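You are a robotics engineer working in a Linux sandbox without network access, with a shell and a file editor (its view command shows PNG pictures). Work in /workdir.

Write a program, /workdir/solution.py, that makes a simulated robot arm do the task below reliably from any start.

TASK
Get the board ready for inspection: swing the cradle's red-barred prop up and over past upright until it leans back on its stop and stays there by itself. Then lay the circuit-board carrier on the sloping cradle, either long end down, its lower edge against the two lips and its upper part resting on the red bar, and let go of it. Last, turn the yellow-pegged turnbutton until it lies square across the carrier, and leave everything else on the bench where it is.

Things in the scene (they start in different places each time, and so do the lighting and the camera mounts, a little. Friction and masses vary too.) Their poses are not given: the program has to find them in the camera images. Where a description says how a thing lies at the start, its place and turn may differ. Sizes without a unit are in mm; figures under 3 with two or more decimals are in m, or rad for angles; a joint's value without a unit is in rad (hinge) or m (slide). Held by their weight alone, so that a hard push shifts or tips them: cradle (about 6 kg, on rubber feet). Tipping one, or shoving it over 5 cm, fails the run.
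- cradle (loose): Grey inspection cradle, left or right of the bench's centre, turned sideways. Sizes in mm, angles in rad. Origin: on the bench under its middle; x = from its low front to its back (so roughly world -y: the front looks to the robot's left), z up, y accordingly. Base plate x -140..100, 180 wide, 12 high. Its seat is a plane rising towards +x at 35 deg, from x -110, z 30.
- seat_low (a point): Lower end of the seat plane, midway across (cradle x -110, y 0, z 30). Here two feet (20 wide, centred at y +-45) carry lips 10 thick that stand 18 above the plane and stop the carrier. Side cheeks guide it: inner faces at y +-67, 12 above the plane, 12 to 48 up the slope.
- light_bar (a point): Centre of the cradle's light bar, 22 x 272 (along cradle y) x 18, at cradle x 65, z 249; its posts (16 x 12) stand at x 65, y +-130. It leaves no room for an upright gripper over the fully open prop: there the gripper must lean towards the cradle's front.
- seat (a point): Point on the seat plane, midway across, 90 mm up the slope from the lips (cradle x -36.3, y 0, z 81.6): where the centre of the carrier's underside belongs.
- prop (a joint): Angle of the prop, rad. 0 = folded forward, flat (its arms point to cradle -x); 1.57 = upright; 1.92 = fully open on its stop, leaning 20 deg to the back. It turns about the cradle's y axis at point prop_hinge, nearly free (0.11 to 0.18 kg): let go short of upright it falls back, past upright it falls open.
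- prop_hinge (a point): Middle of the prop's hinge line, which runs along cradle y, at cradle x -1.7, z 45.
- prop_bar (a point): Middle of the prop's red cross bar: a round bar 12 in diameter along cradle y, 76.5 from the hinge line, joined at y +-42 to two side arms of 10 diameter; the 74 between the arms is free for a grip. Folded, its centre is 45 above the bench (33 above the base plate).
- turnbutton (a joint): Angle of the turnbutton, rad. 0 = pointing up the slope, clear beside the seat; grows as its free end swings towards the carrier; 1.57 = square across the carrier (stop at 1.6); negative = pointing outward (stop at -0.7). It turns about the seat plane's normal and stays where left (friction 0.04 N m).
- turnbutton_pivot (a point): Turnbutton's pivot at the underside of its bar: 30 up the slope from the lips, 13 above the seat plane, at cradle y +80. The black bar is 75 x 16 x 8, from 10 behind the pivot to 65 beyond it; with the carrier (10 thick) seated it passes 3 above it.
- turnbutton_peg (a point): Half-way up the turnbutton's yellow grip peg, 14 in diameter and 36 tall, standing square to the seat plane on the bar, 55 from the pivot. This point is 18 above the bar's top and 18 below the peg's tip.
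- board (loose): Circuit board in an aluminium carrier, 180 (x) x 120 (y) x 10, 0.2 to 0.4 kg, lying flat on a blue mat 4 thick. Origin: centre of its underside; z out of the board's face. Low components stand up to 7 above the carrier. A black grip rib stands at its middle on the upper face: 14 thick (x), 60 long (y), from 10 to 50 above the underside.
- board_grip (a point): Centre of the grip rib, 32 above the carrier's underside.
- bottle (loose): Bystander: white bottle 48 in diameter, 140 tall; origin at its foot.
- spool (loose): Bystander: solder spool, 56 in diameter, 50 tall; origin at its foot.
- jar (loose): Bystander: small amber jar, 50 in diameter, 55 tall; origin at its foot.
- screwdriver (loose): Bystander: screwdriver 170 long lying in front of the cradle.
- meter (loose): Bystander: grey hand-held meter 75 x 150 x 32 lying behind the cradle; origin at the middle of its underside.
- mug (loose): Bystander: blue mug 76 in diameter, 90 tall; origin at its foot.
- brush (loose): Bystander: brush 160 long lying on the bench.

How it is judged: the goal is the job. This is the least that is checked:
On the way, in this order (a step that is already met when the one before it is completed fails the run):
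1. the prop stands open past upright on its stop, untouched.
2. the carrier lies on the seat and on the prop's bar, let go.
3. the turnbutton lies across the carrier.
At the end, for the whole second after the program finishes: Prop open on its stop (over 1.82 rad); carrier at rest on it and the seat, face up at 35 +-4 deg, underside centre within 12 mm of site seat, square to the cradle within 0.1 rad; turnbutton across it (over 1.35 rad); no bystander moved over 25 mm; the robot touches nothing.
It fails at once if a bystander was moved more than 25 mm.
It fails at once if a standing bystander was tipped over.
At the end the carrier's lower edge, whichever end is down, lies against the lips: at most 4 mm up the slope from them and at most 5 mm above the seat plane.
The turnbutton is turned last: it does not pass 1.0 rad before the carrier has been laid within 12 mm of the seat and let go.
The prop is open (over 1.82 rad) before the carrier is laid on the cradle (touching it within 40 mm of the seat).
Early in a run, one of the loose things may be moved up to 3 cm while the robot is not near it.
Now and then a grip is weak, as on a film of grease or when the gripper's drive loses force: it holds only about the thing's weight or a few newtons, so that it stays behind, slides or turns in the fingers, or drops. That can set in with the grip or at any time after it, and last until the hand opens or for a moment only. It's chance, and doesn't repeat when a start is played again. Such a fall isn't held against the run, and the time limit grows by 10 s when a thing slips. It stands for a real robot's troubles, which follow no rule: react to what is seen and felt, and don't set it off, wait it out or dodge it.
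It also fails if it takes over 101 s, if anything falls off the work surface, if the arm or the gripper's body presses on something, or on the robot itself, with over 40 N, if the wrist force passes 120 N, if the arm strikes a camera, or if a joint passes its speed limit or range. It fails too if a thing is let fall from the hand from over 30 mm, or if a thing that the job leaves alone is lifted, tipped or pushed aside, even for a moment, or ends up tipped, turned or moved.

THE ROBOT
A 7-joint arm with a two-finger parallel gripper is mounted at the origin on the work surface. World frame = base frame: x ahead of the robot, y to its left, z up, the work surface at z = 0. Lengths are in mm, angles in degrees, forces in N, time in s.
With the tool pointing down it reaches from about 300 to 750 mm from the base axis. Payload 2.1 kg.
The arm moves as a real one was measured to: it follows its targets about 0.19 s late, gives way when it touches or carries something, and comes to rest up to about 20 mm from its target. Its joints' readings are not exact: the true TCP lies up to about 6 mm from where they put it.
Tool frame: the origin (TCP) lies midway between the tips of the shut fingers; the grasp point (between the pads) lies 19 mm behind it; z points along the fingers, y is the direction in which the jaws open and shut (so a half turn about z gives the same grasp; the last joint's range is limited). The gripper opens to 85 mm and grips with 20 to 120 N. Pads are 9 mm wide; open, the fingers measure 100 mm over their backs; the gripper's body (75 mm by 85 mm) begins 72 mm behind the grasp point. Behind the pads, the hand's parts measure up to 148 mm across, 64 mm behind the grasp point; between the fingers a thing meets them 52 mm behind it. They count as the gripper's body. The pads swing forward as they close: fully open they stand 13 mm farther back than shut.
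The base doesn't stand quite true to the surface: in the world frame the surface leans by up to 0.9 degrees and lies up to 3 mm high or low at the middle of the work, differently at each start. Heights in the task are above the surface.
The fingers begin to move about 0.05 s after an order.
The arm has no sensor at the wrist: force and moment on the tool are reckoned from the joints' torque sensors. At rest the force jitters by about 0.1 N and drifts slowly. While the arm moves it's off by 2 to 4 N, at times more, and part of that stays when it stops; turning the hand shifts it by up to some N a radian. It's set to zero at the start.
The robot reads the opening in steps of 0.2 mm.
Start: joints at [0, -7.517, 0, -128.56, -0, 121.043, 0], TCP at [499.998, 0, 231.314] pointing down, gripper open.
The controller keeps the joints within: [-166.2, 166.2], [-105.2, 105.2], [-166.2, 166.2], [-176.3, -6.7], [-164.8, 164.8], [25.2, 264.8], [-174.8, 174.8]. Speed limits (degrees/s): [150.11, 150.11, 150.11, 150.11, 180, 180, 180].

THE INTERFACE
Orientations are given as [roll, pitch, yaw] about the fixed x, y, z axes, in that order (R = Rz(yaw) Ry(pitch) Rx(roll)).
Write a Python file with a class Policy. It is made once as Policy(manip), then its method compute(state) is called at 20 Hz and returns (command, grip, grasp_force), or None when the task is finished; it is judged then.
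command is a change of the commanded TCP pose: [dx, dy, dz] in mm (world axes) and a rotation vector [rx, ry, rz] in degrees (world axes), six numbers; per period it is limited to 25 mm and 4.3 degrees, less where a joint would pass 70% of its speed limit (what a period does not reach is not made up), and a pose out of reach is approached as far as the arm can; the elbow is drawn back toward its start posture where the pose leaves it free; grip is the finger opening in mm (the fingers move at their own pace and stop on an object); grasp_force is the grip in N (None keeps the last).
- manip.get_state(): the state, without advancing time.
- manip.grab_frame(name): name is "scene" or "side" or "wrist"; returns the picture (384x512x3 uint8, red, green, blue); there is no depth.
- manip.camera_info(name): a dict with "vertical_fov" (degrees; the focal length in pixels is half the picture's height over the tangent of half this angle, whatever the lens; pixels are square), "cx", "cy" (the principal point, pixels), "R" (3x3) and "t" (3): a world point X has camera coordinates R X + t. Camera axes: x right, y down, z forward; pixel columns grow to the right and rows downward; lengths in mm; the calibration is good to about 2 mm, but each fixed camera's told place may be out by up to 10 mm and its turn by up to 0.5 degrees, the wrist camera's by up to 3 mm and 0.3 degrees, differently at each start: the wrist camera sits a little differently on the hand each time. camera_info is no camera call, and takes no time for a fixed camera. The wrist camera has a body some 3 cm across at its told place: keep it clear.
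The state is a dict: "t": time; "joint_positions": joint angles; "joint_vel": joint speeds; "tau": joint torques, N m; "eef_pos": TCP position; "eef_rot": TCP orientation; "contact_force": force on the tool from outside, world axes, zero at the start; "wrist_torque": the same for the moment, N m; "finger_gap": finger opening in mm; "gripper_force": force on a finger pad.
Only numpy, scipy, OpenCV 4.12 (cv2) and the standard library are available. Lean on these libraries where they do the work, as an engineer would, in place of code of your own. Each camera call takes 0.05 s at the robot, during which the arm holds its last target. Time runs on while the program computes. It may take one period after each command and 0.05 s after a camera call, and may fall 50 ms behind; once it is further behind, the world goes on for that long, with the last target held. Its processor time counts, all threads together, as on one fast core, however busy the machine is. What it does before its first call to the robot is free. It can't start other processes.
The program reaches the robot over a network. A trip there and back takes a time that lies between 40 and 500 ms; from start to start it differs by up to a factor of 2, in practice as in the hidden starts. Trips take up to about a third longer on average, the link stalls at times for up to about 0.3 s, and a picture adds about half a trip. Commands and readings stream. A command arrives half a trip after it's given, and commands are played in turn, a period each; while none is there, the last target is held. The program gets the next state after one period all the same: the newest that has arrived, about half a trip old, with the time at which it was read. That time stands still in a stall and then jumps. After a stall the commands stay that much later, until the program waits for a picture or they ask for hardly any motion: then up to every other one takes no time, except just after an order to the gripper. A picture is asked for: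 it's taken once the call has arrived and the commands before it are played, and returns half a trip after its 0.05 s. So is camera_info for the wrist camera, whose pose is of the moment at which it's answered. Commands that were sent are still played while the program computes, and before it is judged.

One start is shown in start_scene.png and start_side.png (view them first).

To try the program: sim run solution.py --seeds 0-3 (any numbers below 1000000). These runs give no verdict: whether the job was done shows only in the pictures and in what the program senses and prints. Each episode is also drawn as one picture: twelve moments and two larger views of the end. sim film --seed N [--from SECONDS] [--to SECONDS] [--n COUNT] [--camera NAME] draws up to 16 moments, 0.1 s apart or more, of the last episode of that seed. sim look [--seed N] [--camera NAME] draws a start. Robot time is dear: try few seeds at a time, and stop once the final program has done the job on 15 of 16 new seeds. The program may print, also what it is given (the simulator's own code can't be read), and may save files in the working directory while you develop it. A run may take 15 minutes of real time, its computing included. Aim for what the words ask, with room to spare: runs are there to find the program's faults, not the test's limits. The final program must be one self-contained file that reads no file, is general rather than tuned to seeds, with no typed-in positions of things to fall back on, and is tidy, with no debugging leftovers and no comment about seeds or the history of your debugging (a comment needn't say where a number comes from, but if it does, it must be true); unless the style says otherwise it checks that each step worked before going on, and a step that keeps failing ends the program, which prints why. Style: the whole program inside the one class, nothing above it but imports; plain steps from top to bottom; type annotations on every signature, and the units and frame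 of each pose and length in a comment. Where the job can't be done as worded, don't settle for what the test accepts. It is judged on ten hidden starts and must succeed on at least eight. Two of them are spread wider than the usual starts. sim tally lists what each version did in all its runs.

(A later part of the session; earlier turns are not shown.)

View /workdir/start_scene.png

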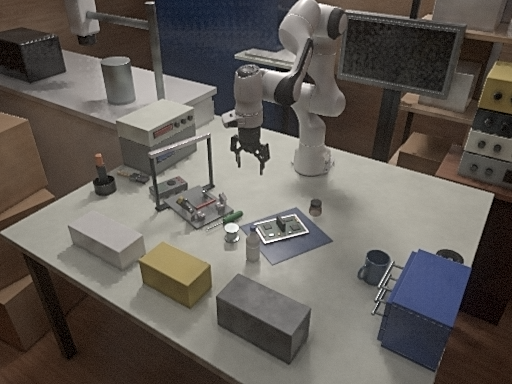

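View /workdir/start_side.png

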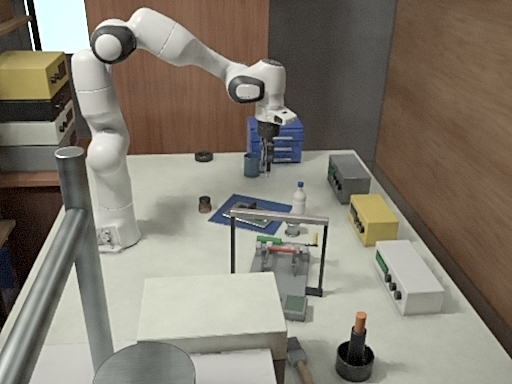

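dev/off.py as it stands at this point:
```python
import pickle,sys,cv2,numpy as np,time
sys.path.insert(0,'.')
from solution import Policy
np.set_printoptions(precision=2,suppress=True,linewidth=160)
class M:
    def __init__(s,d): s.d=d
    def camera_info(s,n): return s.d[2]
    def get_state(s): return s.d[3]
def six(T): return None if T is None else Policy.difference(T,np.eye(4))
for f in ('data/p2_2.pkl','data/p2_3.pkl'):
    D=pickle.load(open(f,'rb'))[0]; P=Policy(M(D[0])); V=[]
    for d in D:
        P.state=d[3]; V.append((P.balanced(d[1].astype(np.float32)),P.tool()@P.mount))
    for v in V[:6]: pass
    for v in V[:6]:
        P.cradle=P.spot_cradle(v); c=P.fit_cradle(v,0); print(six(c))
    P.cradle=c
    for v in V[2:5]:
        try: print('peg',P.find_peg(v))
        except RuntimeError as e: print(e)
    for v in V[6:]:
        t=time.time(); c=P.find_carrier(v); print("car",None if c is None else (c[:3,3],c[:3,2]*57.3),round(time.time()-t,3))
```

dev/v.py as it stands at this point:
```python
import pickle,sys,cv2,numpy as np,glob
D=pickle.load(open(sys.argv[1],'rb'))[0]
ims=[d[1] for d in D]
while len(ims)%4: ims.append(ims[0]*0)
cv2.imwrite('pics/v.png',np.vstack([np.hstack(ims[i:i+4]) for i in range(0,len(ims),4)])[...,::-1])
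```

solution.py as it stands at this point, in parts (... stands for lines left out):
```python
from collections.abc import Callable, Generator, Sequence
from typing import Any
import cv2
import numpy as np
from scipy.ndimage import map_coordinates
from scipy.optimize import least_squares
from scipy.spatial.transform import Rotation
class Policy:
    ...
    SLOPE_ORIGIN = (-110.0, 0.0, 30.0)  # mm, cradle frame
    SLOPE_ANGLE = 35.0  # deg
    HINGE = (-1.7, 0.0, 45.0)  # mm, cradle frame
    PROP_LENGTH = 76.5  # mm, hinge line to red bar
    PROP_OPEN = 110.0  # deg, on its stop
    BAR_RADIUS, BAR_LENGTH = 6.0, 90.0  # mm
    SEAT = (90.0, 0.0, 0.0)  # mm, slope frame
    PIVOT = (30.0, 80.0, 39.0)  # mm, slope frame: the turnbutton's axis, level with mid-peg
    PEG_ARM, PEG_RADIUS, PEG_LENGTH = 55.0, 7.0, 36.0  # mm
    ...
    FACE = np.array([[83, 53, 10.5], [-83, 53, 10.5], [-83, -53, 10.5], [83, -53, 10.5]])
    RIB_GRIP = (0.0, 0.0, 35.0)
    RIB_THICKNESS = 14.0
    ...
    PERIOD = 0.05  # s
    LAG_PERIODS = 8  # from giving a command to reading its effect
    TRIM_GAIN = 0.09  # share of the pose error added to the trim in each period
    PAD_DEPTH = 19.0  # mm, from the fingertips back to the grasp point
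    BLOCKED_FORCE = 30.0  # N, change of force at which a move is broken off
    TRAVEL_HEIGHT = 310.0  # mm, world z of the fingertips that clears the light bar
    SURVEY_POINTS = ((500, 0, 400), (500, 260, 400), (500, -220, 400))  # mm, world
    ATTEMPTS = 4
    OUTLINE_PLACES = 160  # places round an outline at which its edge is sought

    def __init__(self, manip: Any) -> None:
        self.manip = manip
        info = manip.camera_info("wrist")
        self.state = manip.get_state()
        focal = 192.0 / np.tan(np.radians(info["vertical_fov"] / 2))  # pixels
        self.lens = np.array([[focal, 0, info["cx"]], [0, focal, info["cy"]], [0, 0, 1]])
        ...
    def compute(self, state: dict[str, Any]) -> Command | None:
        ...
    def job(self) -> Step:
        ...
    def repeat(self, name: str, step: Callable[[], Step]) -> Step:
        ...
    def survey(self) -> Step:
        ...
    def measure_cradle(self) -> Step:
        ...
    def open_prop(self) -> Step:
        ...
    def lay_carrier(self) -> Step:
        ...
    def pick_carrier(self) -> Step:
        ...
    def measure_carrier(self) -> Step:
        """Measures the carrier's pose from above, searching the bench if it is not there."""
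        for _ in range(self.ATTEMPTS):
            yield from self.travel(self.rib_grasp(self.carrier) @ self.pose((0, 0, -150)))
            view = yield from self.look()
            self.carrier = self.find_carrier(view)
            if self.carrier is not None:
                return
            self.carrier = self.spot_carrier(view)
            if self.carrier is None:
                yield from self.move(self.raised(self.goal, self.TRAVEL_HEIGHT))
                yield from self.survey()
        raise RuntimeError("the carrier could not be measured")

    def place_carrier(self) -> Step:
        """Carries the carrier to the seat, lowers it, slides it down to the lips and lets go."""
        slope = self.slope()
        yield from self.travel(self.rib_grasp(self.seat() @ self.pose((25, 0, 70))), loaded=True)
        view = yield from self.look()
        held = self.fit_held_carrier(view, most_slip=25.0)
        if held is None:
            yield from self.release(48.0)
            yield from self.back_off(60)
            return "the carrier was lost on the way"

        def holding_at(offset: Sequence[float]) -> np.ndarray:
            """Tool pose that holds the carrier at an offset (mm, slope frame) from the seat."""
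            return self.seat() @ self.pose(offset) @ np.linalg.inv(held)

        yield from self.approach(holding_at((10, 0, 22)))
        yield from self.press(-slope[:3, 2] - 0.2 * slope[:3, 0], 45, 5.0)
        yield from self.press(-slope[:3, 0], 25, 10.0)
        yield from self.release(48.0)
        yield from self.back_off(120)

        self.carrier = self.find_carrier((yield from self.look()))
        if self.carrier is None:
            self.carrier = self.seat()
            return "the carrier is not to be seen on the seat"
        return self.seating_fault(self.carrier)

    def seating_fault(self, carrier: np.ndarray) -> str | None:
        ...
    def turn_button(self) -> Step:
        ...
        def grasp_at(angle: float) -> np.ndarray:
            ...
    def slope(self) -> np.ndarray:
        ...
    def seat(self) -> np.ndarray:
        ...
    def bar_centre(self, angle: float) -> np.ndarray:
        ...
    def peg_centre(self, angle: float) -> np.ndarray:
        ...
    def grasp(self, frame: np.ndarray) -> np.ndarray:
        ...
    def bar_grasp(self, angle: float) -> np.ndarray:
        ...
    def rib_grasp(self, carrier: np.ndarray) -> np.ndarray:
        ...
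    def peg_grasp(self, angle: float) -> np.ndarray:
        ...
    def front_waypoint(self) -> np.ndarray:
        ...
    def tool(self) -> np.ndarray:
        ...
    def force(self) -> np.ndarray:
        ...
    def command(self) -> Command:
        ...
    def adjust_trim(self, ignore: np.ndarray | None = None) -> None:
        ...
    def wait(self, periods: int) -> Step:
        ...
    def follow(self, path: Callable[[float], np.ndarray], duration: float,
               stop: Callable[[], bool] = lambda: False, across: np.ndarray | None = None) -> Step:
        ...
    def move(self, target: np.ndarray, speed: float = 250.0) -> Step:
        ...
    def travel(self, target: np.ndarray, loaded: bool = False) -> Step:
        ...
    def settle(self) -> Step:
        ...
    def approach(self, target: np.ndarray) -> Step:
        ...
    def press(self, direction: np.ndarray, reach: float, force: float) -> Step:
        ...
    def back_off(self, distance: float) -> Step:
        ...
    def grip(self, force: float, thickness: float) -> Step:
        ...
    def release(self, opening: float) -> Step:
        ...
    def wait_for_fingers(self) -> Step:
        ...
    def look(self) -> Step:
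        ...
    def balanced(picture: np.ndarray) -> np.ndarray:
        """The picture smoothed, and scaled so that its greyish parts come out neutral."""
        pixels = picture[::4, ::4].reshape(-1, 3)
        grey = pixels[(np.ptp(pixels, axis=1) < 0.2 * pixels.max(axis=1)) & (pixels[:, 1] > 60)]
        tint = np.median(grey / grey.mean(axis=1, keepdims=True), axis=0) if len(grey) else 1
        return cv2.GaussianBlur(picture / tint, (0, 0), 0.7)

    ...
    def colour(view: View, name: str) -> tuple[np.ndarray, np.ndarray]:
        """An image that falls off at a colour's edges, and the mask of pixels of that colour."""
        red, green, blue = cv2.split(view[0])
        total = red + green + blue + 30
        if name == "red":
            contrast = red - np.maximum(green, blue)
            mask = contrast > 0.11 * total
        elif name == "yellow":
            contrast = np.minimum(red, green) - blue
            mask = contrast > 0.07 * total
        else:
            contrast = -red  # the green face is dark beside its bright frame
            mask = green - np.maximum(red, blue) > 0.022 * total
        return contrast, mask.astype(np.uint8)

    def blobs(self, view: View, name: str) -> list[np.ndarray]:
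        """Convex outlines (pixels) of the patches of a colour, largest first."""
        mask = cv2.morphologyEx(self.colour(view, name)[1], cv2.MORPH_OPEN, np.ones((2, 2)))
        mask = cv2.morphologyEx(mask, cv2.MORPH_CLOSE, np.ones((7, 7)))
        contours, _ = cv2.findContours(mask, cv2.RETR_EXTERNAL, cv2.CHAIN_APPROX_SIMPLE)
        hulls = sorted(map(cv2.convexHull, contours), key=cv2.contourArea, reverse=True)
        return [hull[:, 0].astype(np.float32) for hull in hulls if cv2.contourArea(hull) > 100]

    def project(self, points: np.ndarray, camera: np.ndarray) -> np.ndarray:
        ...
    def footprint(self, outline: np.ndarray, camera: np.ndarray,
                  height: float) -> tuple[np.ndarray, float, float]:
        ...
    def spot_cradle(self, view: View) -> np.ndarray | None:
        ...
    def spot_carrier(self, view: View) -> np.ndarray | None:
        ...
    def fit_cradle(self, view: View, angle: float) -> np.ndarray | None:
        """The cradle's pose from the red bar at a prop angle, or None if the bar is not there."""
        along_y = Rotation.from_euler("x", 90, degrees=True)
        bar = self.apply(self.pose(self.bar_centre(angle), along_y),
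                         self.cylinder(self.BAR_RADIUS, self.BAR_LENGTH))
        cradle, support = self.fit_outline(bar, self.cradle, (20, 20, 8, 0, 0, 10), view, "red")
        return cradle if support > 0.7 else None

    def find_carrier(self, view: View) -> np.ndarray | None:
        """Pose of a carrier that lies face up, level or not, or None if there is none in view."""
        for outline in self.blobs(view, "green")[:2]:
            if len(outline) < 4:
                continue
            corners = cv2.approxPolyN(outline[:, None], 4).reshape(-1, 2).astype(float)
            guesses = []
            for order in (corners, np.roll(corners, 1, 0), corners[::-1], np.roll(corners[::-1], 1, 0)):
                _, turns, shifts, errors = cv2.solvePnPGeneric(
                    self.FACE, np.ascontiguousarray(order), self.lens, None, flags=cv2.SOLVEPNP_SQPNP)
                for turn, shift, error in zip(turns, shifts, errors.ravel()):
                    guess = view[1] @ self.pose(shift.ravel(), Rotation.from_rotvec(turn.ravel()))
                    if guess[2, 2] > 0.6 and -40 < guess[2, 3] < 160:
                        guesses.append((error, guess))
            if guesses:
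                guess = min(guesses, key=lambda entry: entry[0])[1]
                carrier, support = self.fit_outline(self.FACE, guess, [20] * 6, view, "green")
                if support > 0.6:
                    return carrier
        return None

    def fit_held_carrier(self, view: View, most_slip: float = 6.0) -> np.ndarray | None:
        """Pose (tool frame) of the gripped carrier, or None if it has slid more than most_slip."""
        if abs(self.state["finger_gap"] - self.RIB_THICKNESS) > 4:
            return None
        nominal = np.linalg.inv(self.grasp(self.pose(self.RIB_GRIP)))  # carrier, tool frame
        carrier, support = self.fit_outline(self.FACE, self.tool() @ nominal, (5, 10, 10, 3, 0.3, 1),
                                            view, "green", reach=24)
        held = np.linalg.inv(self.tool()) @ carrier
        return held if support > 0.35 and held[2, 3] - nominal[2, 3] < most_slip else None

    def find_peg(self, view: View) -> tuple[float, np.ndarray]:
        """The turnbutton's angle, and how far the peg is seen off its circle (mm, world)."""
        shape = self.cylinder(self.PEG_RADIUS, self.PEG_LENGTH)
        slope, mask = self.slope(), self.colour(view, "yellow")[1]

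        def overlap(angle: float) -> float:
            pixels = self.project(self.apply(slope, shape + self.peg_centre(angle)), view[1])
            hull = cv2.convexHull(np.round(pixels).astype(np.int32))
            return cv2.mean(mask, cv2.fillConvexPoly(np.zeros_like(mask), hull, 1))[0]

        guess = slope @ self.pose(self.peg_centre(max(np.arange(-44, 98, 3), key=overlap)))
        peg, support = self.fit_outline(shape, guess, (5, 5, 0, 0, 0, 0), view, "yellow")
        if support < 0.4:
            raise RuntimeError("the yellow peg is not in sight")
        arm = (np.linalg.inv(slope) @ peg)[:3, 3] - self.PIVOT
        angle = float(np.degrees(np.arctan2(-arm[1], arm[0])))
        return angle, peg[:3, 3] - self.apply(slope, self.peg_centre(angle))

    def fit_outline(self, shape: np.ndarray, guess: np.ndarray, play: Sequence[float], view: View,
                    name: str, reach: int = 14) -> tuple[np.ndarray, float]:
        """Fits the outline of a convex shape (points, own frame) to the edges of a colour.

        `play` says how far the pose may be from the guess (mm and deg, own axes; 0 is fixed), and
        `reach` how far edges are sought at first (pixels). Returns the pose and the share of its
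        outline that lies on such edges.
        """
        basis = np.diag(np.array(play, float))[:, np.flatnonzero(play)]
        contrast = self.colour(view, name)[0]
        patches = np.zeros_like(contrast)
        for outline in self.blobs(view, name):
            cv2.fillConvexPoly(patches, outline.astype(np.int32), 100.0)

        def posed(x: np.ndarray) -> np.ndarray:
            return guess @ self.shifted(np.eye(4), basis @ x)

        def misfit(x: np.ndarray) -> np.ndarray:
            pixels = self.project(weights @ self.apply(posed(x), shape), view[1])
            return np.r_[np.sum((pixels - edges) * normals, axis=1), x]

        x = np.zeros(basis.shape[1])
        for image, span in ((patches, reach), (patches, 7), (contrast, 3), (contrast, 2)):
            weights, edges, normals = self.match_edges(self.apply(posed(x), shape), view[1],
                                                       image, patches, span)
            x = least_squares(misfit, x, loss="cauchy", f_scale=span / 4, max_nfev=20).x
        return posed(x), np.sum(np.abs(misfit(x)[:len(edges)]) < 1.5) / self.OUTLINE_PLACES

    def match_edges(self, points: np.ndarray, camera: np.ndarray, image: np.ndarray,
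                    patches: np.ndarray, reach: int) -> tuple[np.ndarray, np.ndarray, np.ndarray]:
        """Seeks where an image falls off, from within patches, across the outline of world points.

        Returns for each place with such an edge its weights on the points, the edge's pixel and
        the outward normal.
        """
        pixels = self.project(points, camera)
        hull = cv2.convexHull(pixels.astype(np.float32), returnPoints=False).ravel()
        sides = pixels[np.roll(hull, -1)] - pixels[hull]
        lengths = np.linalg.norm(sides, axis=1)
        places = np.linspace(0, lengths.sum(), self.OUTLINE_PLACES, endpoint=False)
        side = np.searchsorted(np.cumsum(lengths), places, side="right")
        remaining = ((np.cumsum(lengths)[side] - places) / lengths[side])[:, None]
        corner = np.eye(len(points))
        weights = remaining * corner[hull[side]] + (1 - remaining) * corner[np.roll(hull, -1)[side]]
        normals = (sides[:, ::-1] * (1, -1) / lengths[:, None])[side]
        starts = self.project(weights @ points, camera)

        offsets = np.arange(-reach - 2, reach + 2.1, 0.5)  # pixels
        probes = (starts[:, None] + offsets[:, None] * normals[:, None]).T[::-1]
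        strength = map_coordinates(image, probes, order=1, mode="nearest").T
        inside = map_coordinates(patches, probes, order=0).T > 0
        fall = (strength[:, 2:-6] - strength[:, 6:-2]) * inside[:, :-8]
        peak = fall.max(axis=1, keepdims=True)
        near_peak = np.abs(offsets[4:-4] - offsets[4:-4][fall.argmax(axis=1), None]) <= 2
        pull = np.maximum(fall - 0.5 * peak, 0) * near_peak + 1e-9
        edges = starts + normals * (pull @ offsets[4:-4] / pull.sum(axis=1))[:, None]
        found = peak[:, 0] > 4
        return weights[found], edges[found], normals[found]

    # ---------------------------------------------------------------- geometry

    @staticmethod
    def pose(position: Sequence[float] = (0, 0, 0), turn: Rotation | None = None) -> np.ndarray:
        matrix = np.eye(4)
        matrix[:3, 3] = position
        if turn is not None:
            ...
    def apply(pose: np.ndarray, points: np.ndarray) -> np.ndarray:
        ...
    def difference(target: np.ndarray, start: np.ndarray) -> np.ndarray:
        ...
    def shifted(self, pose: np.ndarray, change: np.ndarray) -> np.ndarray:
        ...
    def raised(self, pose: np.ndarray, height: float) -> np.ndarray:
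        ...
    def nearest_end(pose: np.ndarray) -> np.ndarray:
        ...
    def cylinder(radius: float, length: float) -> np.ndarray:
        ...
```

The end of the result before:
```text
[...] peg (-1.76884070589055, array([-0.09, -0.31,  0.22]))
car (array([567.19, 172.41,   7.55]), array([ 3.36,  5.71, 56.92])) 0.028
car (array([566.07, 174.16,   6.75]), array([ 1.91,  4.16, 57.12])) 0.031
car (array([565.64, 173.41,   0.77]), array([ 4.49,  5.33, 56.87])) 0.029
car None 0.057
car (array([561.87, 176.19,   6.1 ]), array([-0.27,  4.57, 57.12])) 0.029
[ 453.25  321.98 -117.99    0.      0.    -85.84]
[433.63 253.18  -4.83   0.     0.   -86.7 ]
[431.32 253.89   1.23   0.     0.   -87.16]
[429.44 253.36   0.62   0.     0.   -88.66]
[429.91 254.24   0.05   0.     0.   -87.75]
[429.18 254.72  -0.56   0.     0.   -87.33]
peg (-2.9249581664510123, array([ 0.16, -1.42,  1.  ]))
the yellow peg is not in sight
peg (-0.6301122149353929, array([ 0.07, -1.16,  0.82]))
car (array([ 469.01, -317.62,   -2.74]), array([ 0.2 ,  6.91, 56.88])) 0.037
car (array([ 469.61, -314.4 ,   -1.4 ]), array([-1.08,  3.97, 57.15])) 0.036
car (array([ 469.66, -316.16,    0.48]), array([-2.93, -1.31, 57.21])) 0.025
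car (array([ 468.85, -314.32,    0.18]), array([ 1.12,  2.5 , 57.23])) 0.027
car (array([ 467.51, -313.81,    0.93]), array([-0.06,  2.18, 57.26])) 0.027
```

```bash
cd /workdir; cat > dev/dbg.py <<'E'
exec(open('dev/off.py').read().split("for f in")[0])
import solution
ls=solution.least_squares
def ls2(*a,**k):
    r=ls(*a,**k); print('  nfev',r.nfev,r.status,len(r.fun),np.median(abs(r.fun)).round(3),r.x); return r
solution.least_squares=ls2
D=pickle.load(open('data/p2_2.pkl','rb'))[0]; P=Policy(M(D[0])); out=[]
me=P.match_edges
def me2(*a):
    r=me(*a); E.append(r[1]); return r
P.match_edges=me2
for i in (7,9):
    d=D[i]; P.state=d[3]; v=(P.balanced(d[1].astype(np.float32)),P.tool()@P.mount); E=[]
    print(six(P.find_carrier(v)))
    im=cv2.resize(d[1],None,fx=4,fy=4,interpolation=cv2.INTER_CUBIC)
    for b in P.blobs(v,'green'): cv2.polylines(im,[((b+.5)*4).astype(np.int32)],True,(255,255,0))
    if E:
      for e,c in ((E[1],(255,0,255)),(E[-1],(255,0,0))):
        for q in e: cv2.circle(im,tuple(((q+.5)*4).astype(int)),2,c,-1)
    out.append(im[200:1200,550:1950][:,:1000] if i==7 else im[200:1200,900:1900])
cv2.imwrite('pics/v.png',np.hstack(out)[...,::-1])
E
python3 dev/dbg.py
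```

View /workdir/pics/v.png

```text
  nfev 5 2 166 0.229 [-0.    0.01  0.06 -0.02 -0.03  0.01]
  nfev 5 2 165 0.215 [-0.01  0.01  0.07 -0.03 -0.04  0.01]
  nfev 14 2 164 0.164 [-0.01  0.1   0.31  0.13 -0.13  0.02]
  nfev 8 2 162 0.141 [-0.02  0.11  0.32  0.15 -0.13  0.02]
[566.07 174.16   6.75   0.64   5.99 142.87]
  nfev 19 2 122 1.925 [ 0.21  0.01 -0.35  0.18 -0.16  0.22]
  nfev 20 0 104 0.805 [-0.05  0.39  0.12  0.16  0.03  0.28]
  nfev 20 2 68 0.536 [ 0.27  0.04 -0.27  0.08 -0.09  0.34]
  nfev 15 2 66 0.403 [ 0.35 -0.02 -0.32  0.08 -0.08  0.33]
None
```

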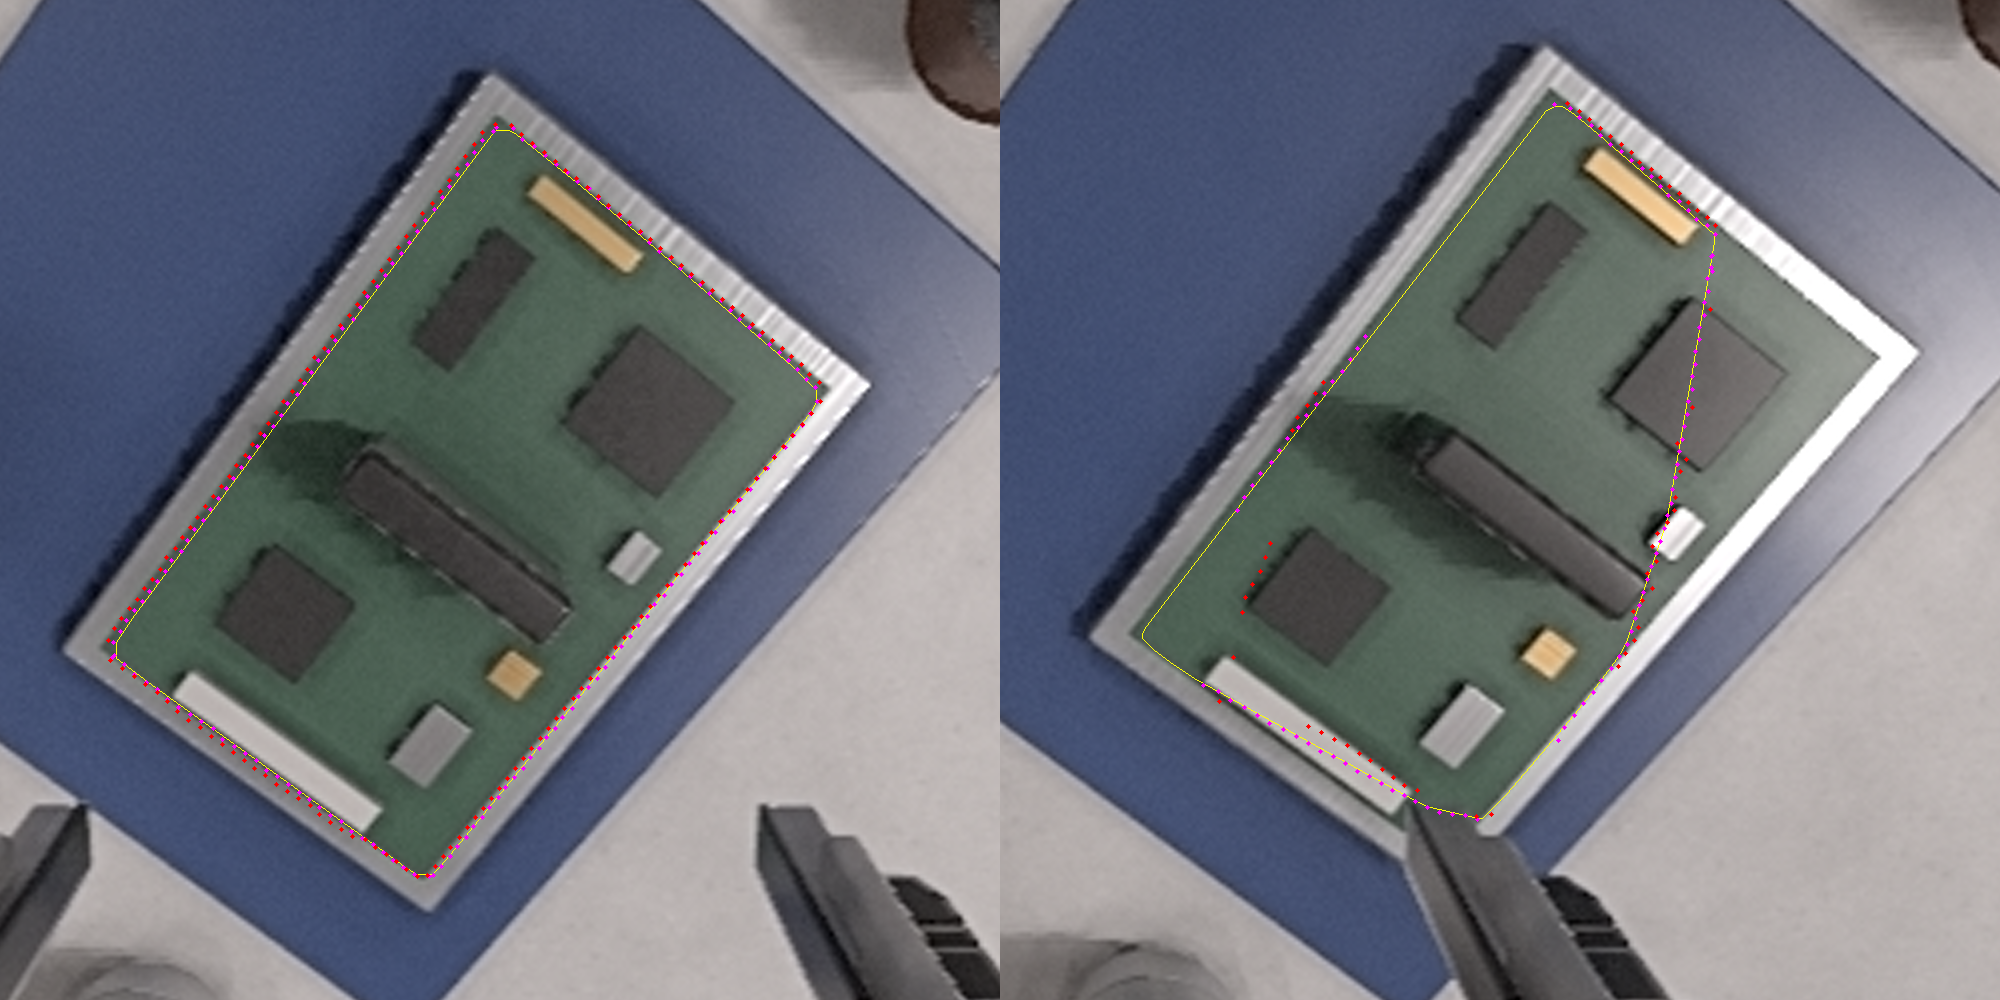

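```bash
cd /workdir; python3 - <<'E'
s=open('solution.py').read()
s=s.replace('''        contrast = self.colour(view, name)[0]
        patches = np.zeros_like(contrast)
        for outline in self.blobs(view, name):
            cv2.fillConvexPoly(patches, outline.astype(np.int32), 100.0)
''','''        contrast, mask = self.colour(view, name)
        mask = cv2.dilate(mask, np.ones((5, 5)))
''')
s=s.replace('''        for image, span in ((patches, reach), (patches, 7), (contrast, 3), (contrast, 2)):''','''        for span in (reach, reach // 2, 3, 3):''').replace('image, patches, span)','contrast, mask, span)')
s=s.replace('reach: int = 14','reach: int = 12').replace('patches: np.ndarray, reach','mask: np.ndarray, reach').replace('from within patches','from within a mask')
s=s.replace('''        inside = map_coordinates(patches, probes, order=0).T > 0
        fall = (strength[:, 2:-6] - strength[:, 6:-2]) * inside[:, :-8]
''','''        inside = map_coordinates(mask, probes, order=0).T
        fall = (strength[:, 2:-6] - strength[:, 6:-2]) * inside[:, :-8]
''').replace('found = peak[:, 0] > 4','found = peak[:, 0] > 8')
s=s.replace('''        mask = cv2.morphologyEx(self.colour(view, name)[1], cv2.MORPH_OPEN, np.ones((2, 2)))
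        mask = cv2.morphologyEx(mask, cv2.MORPH_CLOSE, np.ones((7, 7)))''','''        mask = cv2.morphologyEx(self.colour(view, name)[1], cv2.MORPH_OPEN, np.ones((3, 3)))
        mask = cv2.morphologyEx(mask, cv2.MORPH_CLOSE, np.ones((5, 5)))''')
s=s.replace('> 0.022 * total','> 5 + 0.01 * total')
a=s.index('    def find_carrier'); b=s.index('    def fit_held')
s=s[:a]+'''    def find_carrier(self, view: View, expected: np.ndarray) -> np.ndarray | None:
        """Pose of a carrier that lies face up, level or not, or None if there is none in view."""
        guesses = [expected, self.spot_carrier(view), self.carrier_from_corners(view)]
        fits = [self.fit_outline(self.FACE, guess, (20, 20, 20, 3, 3, 10), view, "green", reach=7)
                for guess in guesses if guess is not None]
        carrier, support = max(fits, key=lambda fit: fit[1])
        return carrier if support > 0.6 else None

    def carrier_from_corners(self, view: View) -> np.ndarray | None:
        """Rough pose of a carrier that may lie aslant, from the corners of its green face."""
        outlines = self.blobs(view, "green")
        if not outlines or len(outlines[0]) < 4:
            return None
        corners = cv2.approxPolyN(outlines[0][:, None], 4).reshape(-1, 2).astype(float)
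        guesses = []
        for order in ((0, 1, 2, 3), (1, 2, 3, 0), (3, 2, 1, 0), (2, 1, 0, 3)):
            _, turns, shifts, errors = cv2.solvePnPGeneric(
                self.FACE, corners[list(order)], self.lens, None, flags=cv2.SOLVEPNP_SQPNP)
            for turn, shift, error in zip(turns, shifts, errors.ravel()):
                guess = view[1] @ self.pose(shift.ravel(), Rotation.from_rotvec(turn.ravel()))
                if guess[2, 2] > 0.6 and -40 < guess[2, 3] < 160:  # face up, near the bench
                    guesses.append((error, guess))
        return min(guesses, key=lambda entry: entry[0])[1] if guesses else None

'''+s[b:]
s=s.replace('self.carrier = self.find_carrier(view)','self.carrier = self.find_carrier(view, self.carrier)').replace('self.find_carrier((yield from self.look()))','self.find_carrier((yield from self.look()), self.seat())').replace('reach=24','reach=16')
s=s.replace('''            x = least_squares(misfit''','''            if len(edges) < 20:
                return guess, 0.0
            x = least_squares(misfit''')
open('solution.py','w').write(s)
E
sed -i 's/P.find_carrier(v)/P.find_carrier(v,P.cradle)/' dev/off.py; python3 dev/off.py
```

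```text
[ 400.75 -166.42   -0.35   -0.     -0.   -108.57]
[ 400.06 -168.05   -0.46   -0.     -0.   -108.54]
[ 401.08 -165.87   -1.2    -0.     -0.   -108.37]
[ 402.44 -164.97   -0.64   -0.     -0.   -108.71]
[ 399.99 -162.4    -0.41   -0.     -0.   -108.39]
[ 401.14 -164.52   -1.74   -0.     -0.   -108.19]
peg (-3.8044687867005345, array([-0.51, -2.13,  1.53]))
peg (-5.752216303018759, array([-0.28, -1.43,  1.01]))
peg (-2.2041187620935228, array([-0.04, -0.16,  0.12]))
car (array([567.46, 173.11,   2.13]), array([-0.48,  1.83, 57.27])) 0.05
car (array([565.97, 174.6 ,   4.06]), array([-0.4 ,  0.96, 57.29])) 0.046
car (array([564.12, 174.  ,  -0.96]), array([ 6.34,  0.05, 56.95])) 0.059
car None 0.06
car (array([562.62, 176.63,   4.43]), array([ 0.07,  0.71, 57.3 ])) 0.048
[441.66 291.67 -70.3    0.     0.   -85.95]
[432.85 252.58  -1.75   0.     0.   -86.71]
[430.97 253.9    1.32   0.     0.   -87.18]
[429.04 254.17   1.77   0.     0.   -88.53]
[429.91 255.08   2.07   0.     0.   -87.74]
[428.95 255.08   0.73   0.     0.   -87.28]
peg (-2.689813032332301, array([ 0.2 , -1.88,  1.32]))
peg (-5.319142895019144, array([ 0.58, -3.57,  2.51]))
peg (-1.8899319317100909, array([ 0.16, -1.8 ,  1.27]))
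car (array([ 468.95, -317.75,   -2.49]), array([-1.47,  3.32, 57.18])) 0.054
car (array([ 469.46, -314.64,   -0.53]), array([-1.62,  1.98, 57.24])) 0.053
car (array([ 469.47, -316.31,    1.01]), array([-2.39, -0.53, 57.25])) 0.048
car (array([ 468.5 , -314.93,    0.85]), array([ 1.35,  2.02, 57.25])) 0.049
car (array([ 468.22, -314.17,    0.56]), array([-0.22,  0.97, 57.29])) 0.045
```

```bash
cd /workdir; python3 - <<'E'
s=open('solution.py').read()
s=s.replace('''        mask = cv2.dilate(mask, np.ones((5, 5)))
''','''        for outline in self.blobs(view, name):
            cv2.fillConvexPoly(mask, outline.astype(np.int32), 1)
        mask = cv2.dilate(mask, np.ones((9, 9)))
''').replace('contrast = -red  #','contrast = -cv2.cvtColor(view[0], cv2.COLOR_RGB2GRAY)  #').replace('# the green face is dark beside its bright frame','# the face is darker than its frame').replace('cv2.GaussianBlur(picture / tint,','cv2.GaussianBlur((picture / tint).astype(np.float32),')
open('solution.py','w').write(s)
E
python3 dev/off.py | grep car; sed -i 's/P.find_carrier(v)/P.find_carrier(v,P.spot_carrier(v))/; s/for i in (7,9)/for i in (8,9)/;s/550:1950/200:1950/;s/i==7/i==8/' dev/dbg.py; python3 dev/dbg.py
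```

View /workdir/pics/v.png

```text
car (array([567.15, 172.33,   7.55]), array([ 2.67,  4.69, 57.05])) 0.076
car (array([565.95, 173.98,   7.26]), array([ 1.64,  3.57, 57.17])) 0.081
car (array([564.14, 174.01,  -0.88]), array([ 6.2 , -0.09, 56.96])) 0.078
car (array([565.86, 175.25,   4.71]), array([-0.27,  0.94, 57.29])) 0.092
car (array([562.64, 176.48,   4.95]), array([ 0.41,  0.76, 57.29])) 0.074
car (array([ 468.6 , -317.64,   -1.37]), array([-2.2 ,  3.  , 57.18])) 0.072
car (array([ 469.31, -314.61,   -0.21]), array([-2.09,  1.68, 57.24])) 0.079
car (array([ 469.36, -316.26,    1.23]), array([-2.41, -0.6 , 57.25])) 0.077
car (array([ 468.43, -314.55,    0.69]), array([-0.36,  1.39, 57.28])) 0.053
car (array([ 467.74, -314.44,    2.32]), array([-0.37,  1.91, 57.27])) 0.06
  nfev 11 2 160 0.363 [-0.07 -0.05 -0.24 -1.29  1.45 -0.06]
  nfev 9 2 156 0.32 [-0.08 -0.05 -0.27 -1.15  1.68 -0.09]
  nfev 6 2 156 0.315 [-0.08 -0.05 -0.27 -1.29  1.65 -0.08]
  nfev 6 2 156 0.321 [-0.08 -0.05 -0.27 -1.23  1.66 -0.08]
  nfev 11 2 160 0.363 [-0.07 -0.05 -0.24 -1.29  1.45 -0.06]
  nfev 9 2 156 0.32 [-0.08 -0.05 -0.27 -1.15  1.68 -0.09]
  nfev 6 2 156 0.315 [-0.08 -0.05 -0.27 -1.29  1.65 -0.08]
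  nfev 6 2 156 0.321 [-0.08 -0.05 -0.27 -1.23  1.66 -0.08]
  nfev 16 2 162 0.409 [ 0.13  0.03  0.24 -1.95 -1.22 -0.02]
  nfev 9 2 155 0.336 [ 0.14  0.03  0.21 -2.31 -1.35 -0.04]
  nfev 6 2 156 0.319 [ 0.14  0.03  0.21 -2.3  -1.34 -0.04]
  nfev 3 2 156 0.32 [ 0.14  0.03  0.21 -2.31 -1.34 -0.04]
[564.14 174.01  -0.88  -1.96   6.01 -37.82]
  nfev 5 2 117 0.097 [-0.01 -0.02  0.   -0.26 -0.32  0.  ]
  nfev 5 2 116 0.078 [-0.01 -0.01  0.01 -0.18 -0.24  0.  ]
  nfev 4 2 116 0.066 [-0.01 -0.02  0.01 -0.19 -0.24  0.  ]
  nfev 4 2 115 0.062 [-0.   -0.02  0.01 -0.2  -0.26  0.  ]
  nfev 5 2 117 0.097 [-0.01 -0.02  0.   -0.26 -0.32  0.  ]
  nfev 5 2 116 0.078 [-0.01 -0.01  0.01 -0.18 -0.24  0.  ]
  nfev 4 2 116 0.066 [-0.01 -0.02  0.01 -0.19 -0.24  0.  ]
  nfev 4 2 115 0.062 [-0.   -0.02  0.01 -0.2  -0.26  0.  ]
  nfev 20 0 92 1.884 [ 0.31 -0.45 -0.28 -0.22 -0.55 -0.02]
  nfev 20 0 71 0.972 [ 0.48 -0.76 -0.47 -0.64 -1.09 -0.01]
  nfev 11 2 73 0.75 [ 0.69 -1.1  -0.74 -0.81 -1.86 -0.04]
  nfev 11 2 80 0.897 [ 0.86 -1.4  -0.96 -0.96 -2.51 -0.05]
[565.86 175.25   4.71  -0.82  -0.57 -36.91]
```

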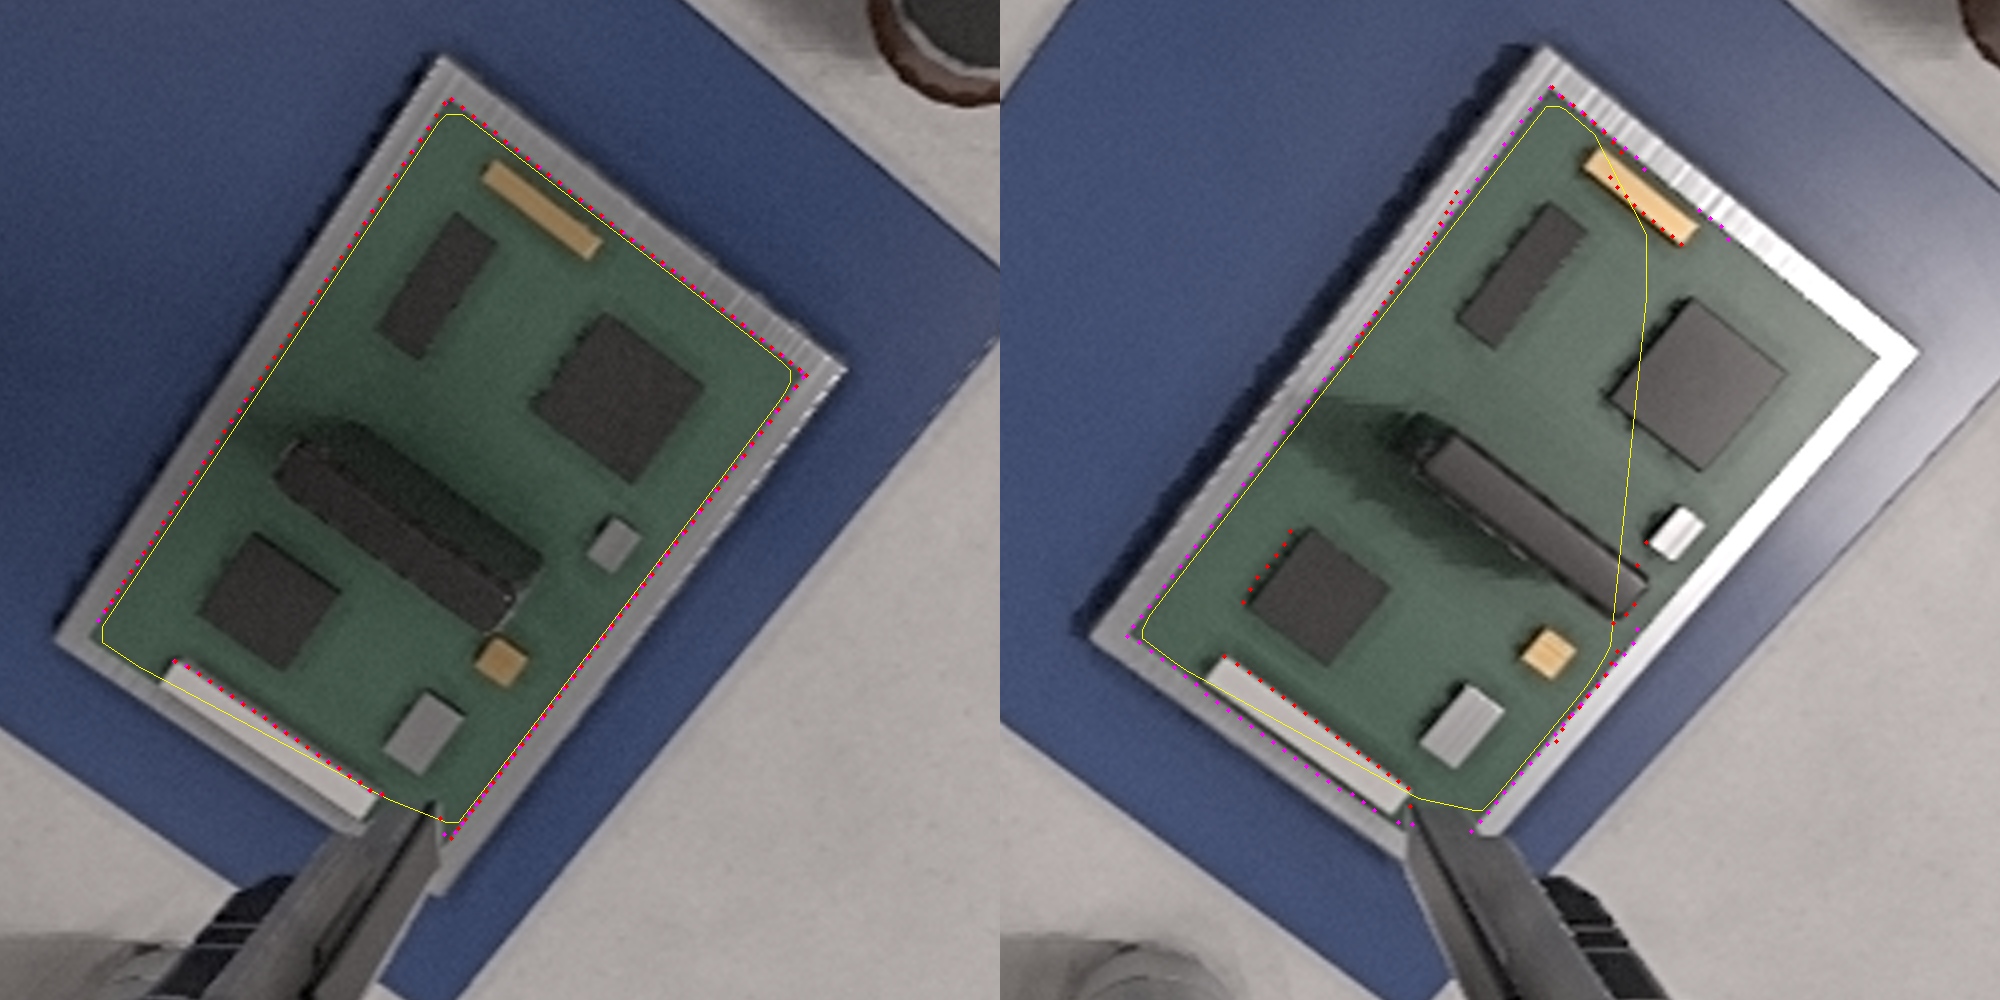

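```bash
cd /workdir; python3 - <<'E'
s=open('solution.py').read()
a=s.index('    def fit_outline'); b=s.index('    # ---------------------------------------------------------------- geometry')
s=s[:a]+'''    def coverage(self, points: np.ndarray, camera: np.ndarray, mask: np.ndarray) -> float:
        """Share of the outline of some points (mm, world) that a mask fills."""
        hull = cv2.convexHull(np.round(self.project(points, camera)).astype(np.int32))
        return cv2.mean(mask, cv2.fillConvexPoly(np.zeros_like(mask), hull, 1))[0]

    def fit_outline(self, shape: np.ndarray, guess: np.ndarray, play: Sequence[float],
                    camera: np.ndarray, contrast: np.ndarray, reach: int = 12,
                    usable: Callable[[np.ndarray], np.ndarray] | None = None) -> tuple[np.ndarray, float]:
        """Fits the outline of a convex shape (points, own frame) to where an image falls off.

        `play` says how far the pose may be from the guess (mm and deg, own axes; 0 is fixed),
        `reach` how far edges are sought at first (pixels), and `usable` which points of the outline
        (own frame) count. Returns the pose and the share of the outline that lies on an edge.
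        """
        basis = np.diag(np.array(play, float))[:, np.flatnonzero(play)]

        def posed(x: np.ndarray) -> np.ndarray:
            return guess @ self.shifted(np.eye(4), basis @ x)

        def misfit(x: np.ndarray, points: np.ndarray, edges: np.ndarray, normals: np.ndarray) -> np.ndarray:
            pixels = self.project(self.apply(posed(x), points), camera)
            return np.r_[np.sum((pixels - edges) * normals, axis=1), x]

        x = np.zeros(basis.shape[1])
        for span in (reach, reach // 2, 3):
            points, normals = self.outline(shape, posed(x), camera)
            if usable is not None:
                points, normals = points[usable(points)], normals[usable(points)]
            starts = self.project(self.apply(posed(x), points), camera)
            edges, found = self.seek_edges(contrast, starts, normals, span)
            if found.mean() < 0.2:
                return guess, 0.0
            fit = least_squares(misfit, x, args=(points[found], edges[found], normals[found]),
                                loss="cauchy", f_scale=span / 4, max_nfev=15)
            x = fit.x
        return posed(x), np.sum(np.abs(fit.fun[:-len(x)]) < 1.0) / len(points)

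    def outline(self, shape: np.ndarray, pose: np.ndarray,
                camera: np.ndarray) -> tuple[np.ndarray, np.ndarray]:
        """Evenly spaced points (own frame) on a shape's outline, and its outward image normals."""
        pixels = self.project(self.apply(pose, shape), camera)
        first = cv2.convexHull(pixels.astype(np.float32), returnPoints=False).ravel()
        second = np.roll(first, -1)
        sides = pixels[second] - pixels[first]
        lengths = np.linalg.norm(sides, axis=1)
        places = np.linspace(0, lengths.sum(), 240, endpoint=False)
        side = np.searchsorted(np.cumsum(lengths), places, side="right")
        remaining = ((np.cumsum(lengths)[side] - places) / lengths[side])[:, None]
        points = remaining * shape[first[side]] + (1 - remaining) * shape[second[side]]
        return points, (sides[:, ::-1] * (1, -1) / lengths[:, None])[side]

    @staticmethod
    def seek_edges(image: np.ndarray, starts: np.ndarray, normals: np.ndarray,
                   reach: int) -> tuple[np.ndarray, np.ndarray]:
        """Pixels where an image falls most steeply along each normal, and which falls are clear."""
        offsets = np.arange(-reach - 1, reach + 1.1, 0.5)  # pixels
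        probes = starts[:, None] + offsets[:, None] * normals[:, None]
        profiles = map_coordinates(image, probes.T[::-1], order=1, mode="nearest").T
        falls, offsets = profiles[:, :-4] - profiles[:, 4:], offsets[2:-2]
        steepest = falls.max(axis=1, keepdims=True)
        near = np.abs(offsets - offsets[falls.argmax(axis=1), None]) <= 2
        weights = np.maximum(falls - 0.5 * steepest, 0) * near + 1e-9
        edges = starts + normals * (weights @ offsets / weights.sum(axis=1))[:, None]
        return edges, steepest[:, 0] > 8

'''+s[b:]
a=s.index('        slope, mask = self.slope()'); b=s.index('        if support < 0.4')
s=s[:a]+'''        slope = self.slope()
        contrast, mask = self.colour(view, "yellow")
        guess = max((slope @ self.pose(self.peg_centre(angle)) for angle in range(-44, 98, 3)),
                    key=lambda peg: self.coverage(self.apply(peg, shape), view[1], mask))
        peg, support = self.fit_outline(shape, guess, (5, 5, 0, 0, 0, 0), view[1], contrast, reach=8)
'''+s[b:]
s=s.replace('''self.fit_outline(bar, self.cradle, (20, 20, 8, 0, 0, 10), view, "red")
        return cradle if support > 0.7''','''self.fit_outline(bar, self.cradle, (20, 20, 8, 0, 0, 10), view[1],
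                                           self.colour(view, "red")[0])
        return cradle if support > 0.6''')
s=s.replace('''self.fit_outline(self.FACE, guess, (20, 20, 20, 3, 3, 10), view, "green", reach=7)''','''self.fit_face(view, guess, (20, 20, 20, 2, 2, 10), reach=10)''')
s=s.replace('''self.fit_outline(self.FACE, self.tool() @ nominal, (5, 10, 10, 3, 0.3, 1),
                                            view, "green", reach=16)''','''self.fit_face(view, self.tool() @ nominal, (5, 10, 10, 3, 0.3, 1), reach=16)''')
s=s.replace('''    def find_peg''','''    def fit_face(self, view: View, guess: np.ndarray, play: Sequence[float],
                 reach: int) -> tuple[np.ndarray, float]:
        """Fits the carrier's green face, but for its ends' middles, where connectors hide the edge."""
        contrast, mask = self.colour(view, "green")
        if self.coverage(self.apply(guess, self.FACE), view[1], mask) < 0.15:
            return guess, 0.0
        return self.fit_outline(self.FACE, guess, play, view[1], contrast, reach,
                                usable=lambda points: np.abs(points[:, 1]) > 37)

    def find_peg''')
s=s.replace('    OUTLINE_PLACES = 160  # places round an outline at which its edge is sought\n','')
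open('solution.py','w').write(s)
E
python3 dev/off.py
```

```text
[ 400.8  -166.5    -0.68   -0.     -0.   -108.57]
[ 400.02 -168.04   -0.63   -0.     -0.   -108.56]
[ 401.14 -165.9    -1.28   -0.     -0.   -108.36]
[ 402.46 -164.97   -0.63   -0.     -0.   -108.7 ]
[ 400.03 -162.31   -0.21   -0.     -0.   -108.4 ]
[ 401.13 -164.43   -1.43   -0.     -0.   -108.2 ]
peg (-3.64627560343916, array([-0.52, -2.12,  1.53]))
peg (-5.558526962518919, array([-0.26, -1.27,  0.9 ]))
peg (-2.1533161243648085, array([-0.02, -0.08,  0.06]))
car (array([567.6 , 173.1 ,   1.88]), array([-0.27,  0.9 , 57.29])) 0.046
car (array([566.04, 174.57,   3.89]), array([-0.32,  0.74, 57.29])) 0.044
car (array([566.  , 173.37,   2.12]), array([ 1.  ,  2.34, 57.24])) 0.058
car (array([565.73, 175.66,   3.96]), array([-0.35,  0.46, 57.3 ])) 0.059
car (array([562.59, 176.66,   4.3 ]), array([ 0.14,  0.62, 57.3 ])) 0.05
[441.95 292.52 -71.65   0.     0.   -85.91]
[432.91 252.74  -2.85   0.     0.   -86.72]
[430.97 253.91   1.43   0.     0.   -87.18]
[429.03 254.24   1.87   0.     0.   -88.54]
[429.93 255.26   2.45   0.     0.   -87.75]
[428.89 255.18   1.08   0.     0.   -87.3 ]
peg (-2.460414706477926, array([ 0.19, -1.87,  1.31]))
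peg (-2.7672085119691343, array([ 0.28, -2.66,  1.87]))
peg (-1.818105214905225, array([ 0.15, -1.7 ,  1.2 ]))
car (array([ 468.94, -317.65,   -2.85]), array([-1.23,  2.07, 57.25])) 0.044
car (array([ 469.37, -314.64,   -0.69]), array([-1.22,  2.04, 57.25])) 0.042
car (array([ 469.86, -312.84,    9.49]), array([ 4.9 ,  1.78, 57.06])) 0.056
car (array([ 468.5 , -314.36,    0.23]), array([-0.74,  1.22, 57.28])) 0.037
car (array([ 468.13, -314.13,    0.76]), array([-0.79,  0.99, 57.29])) 0.036
```

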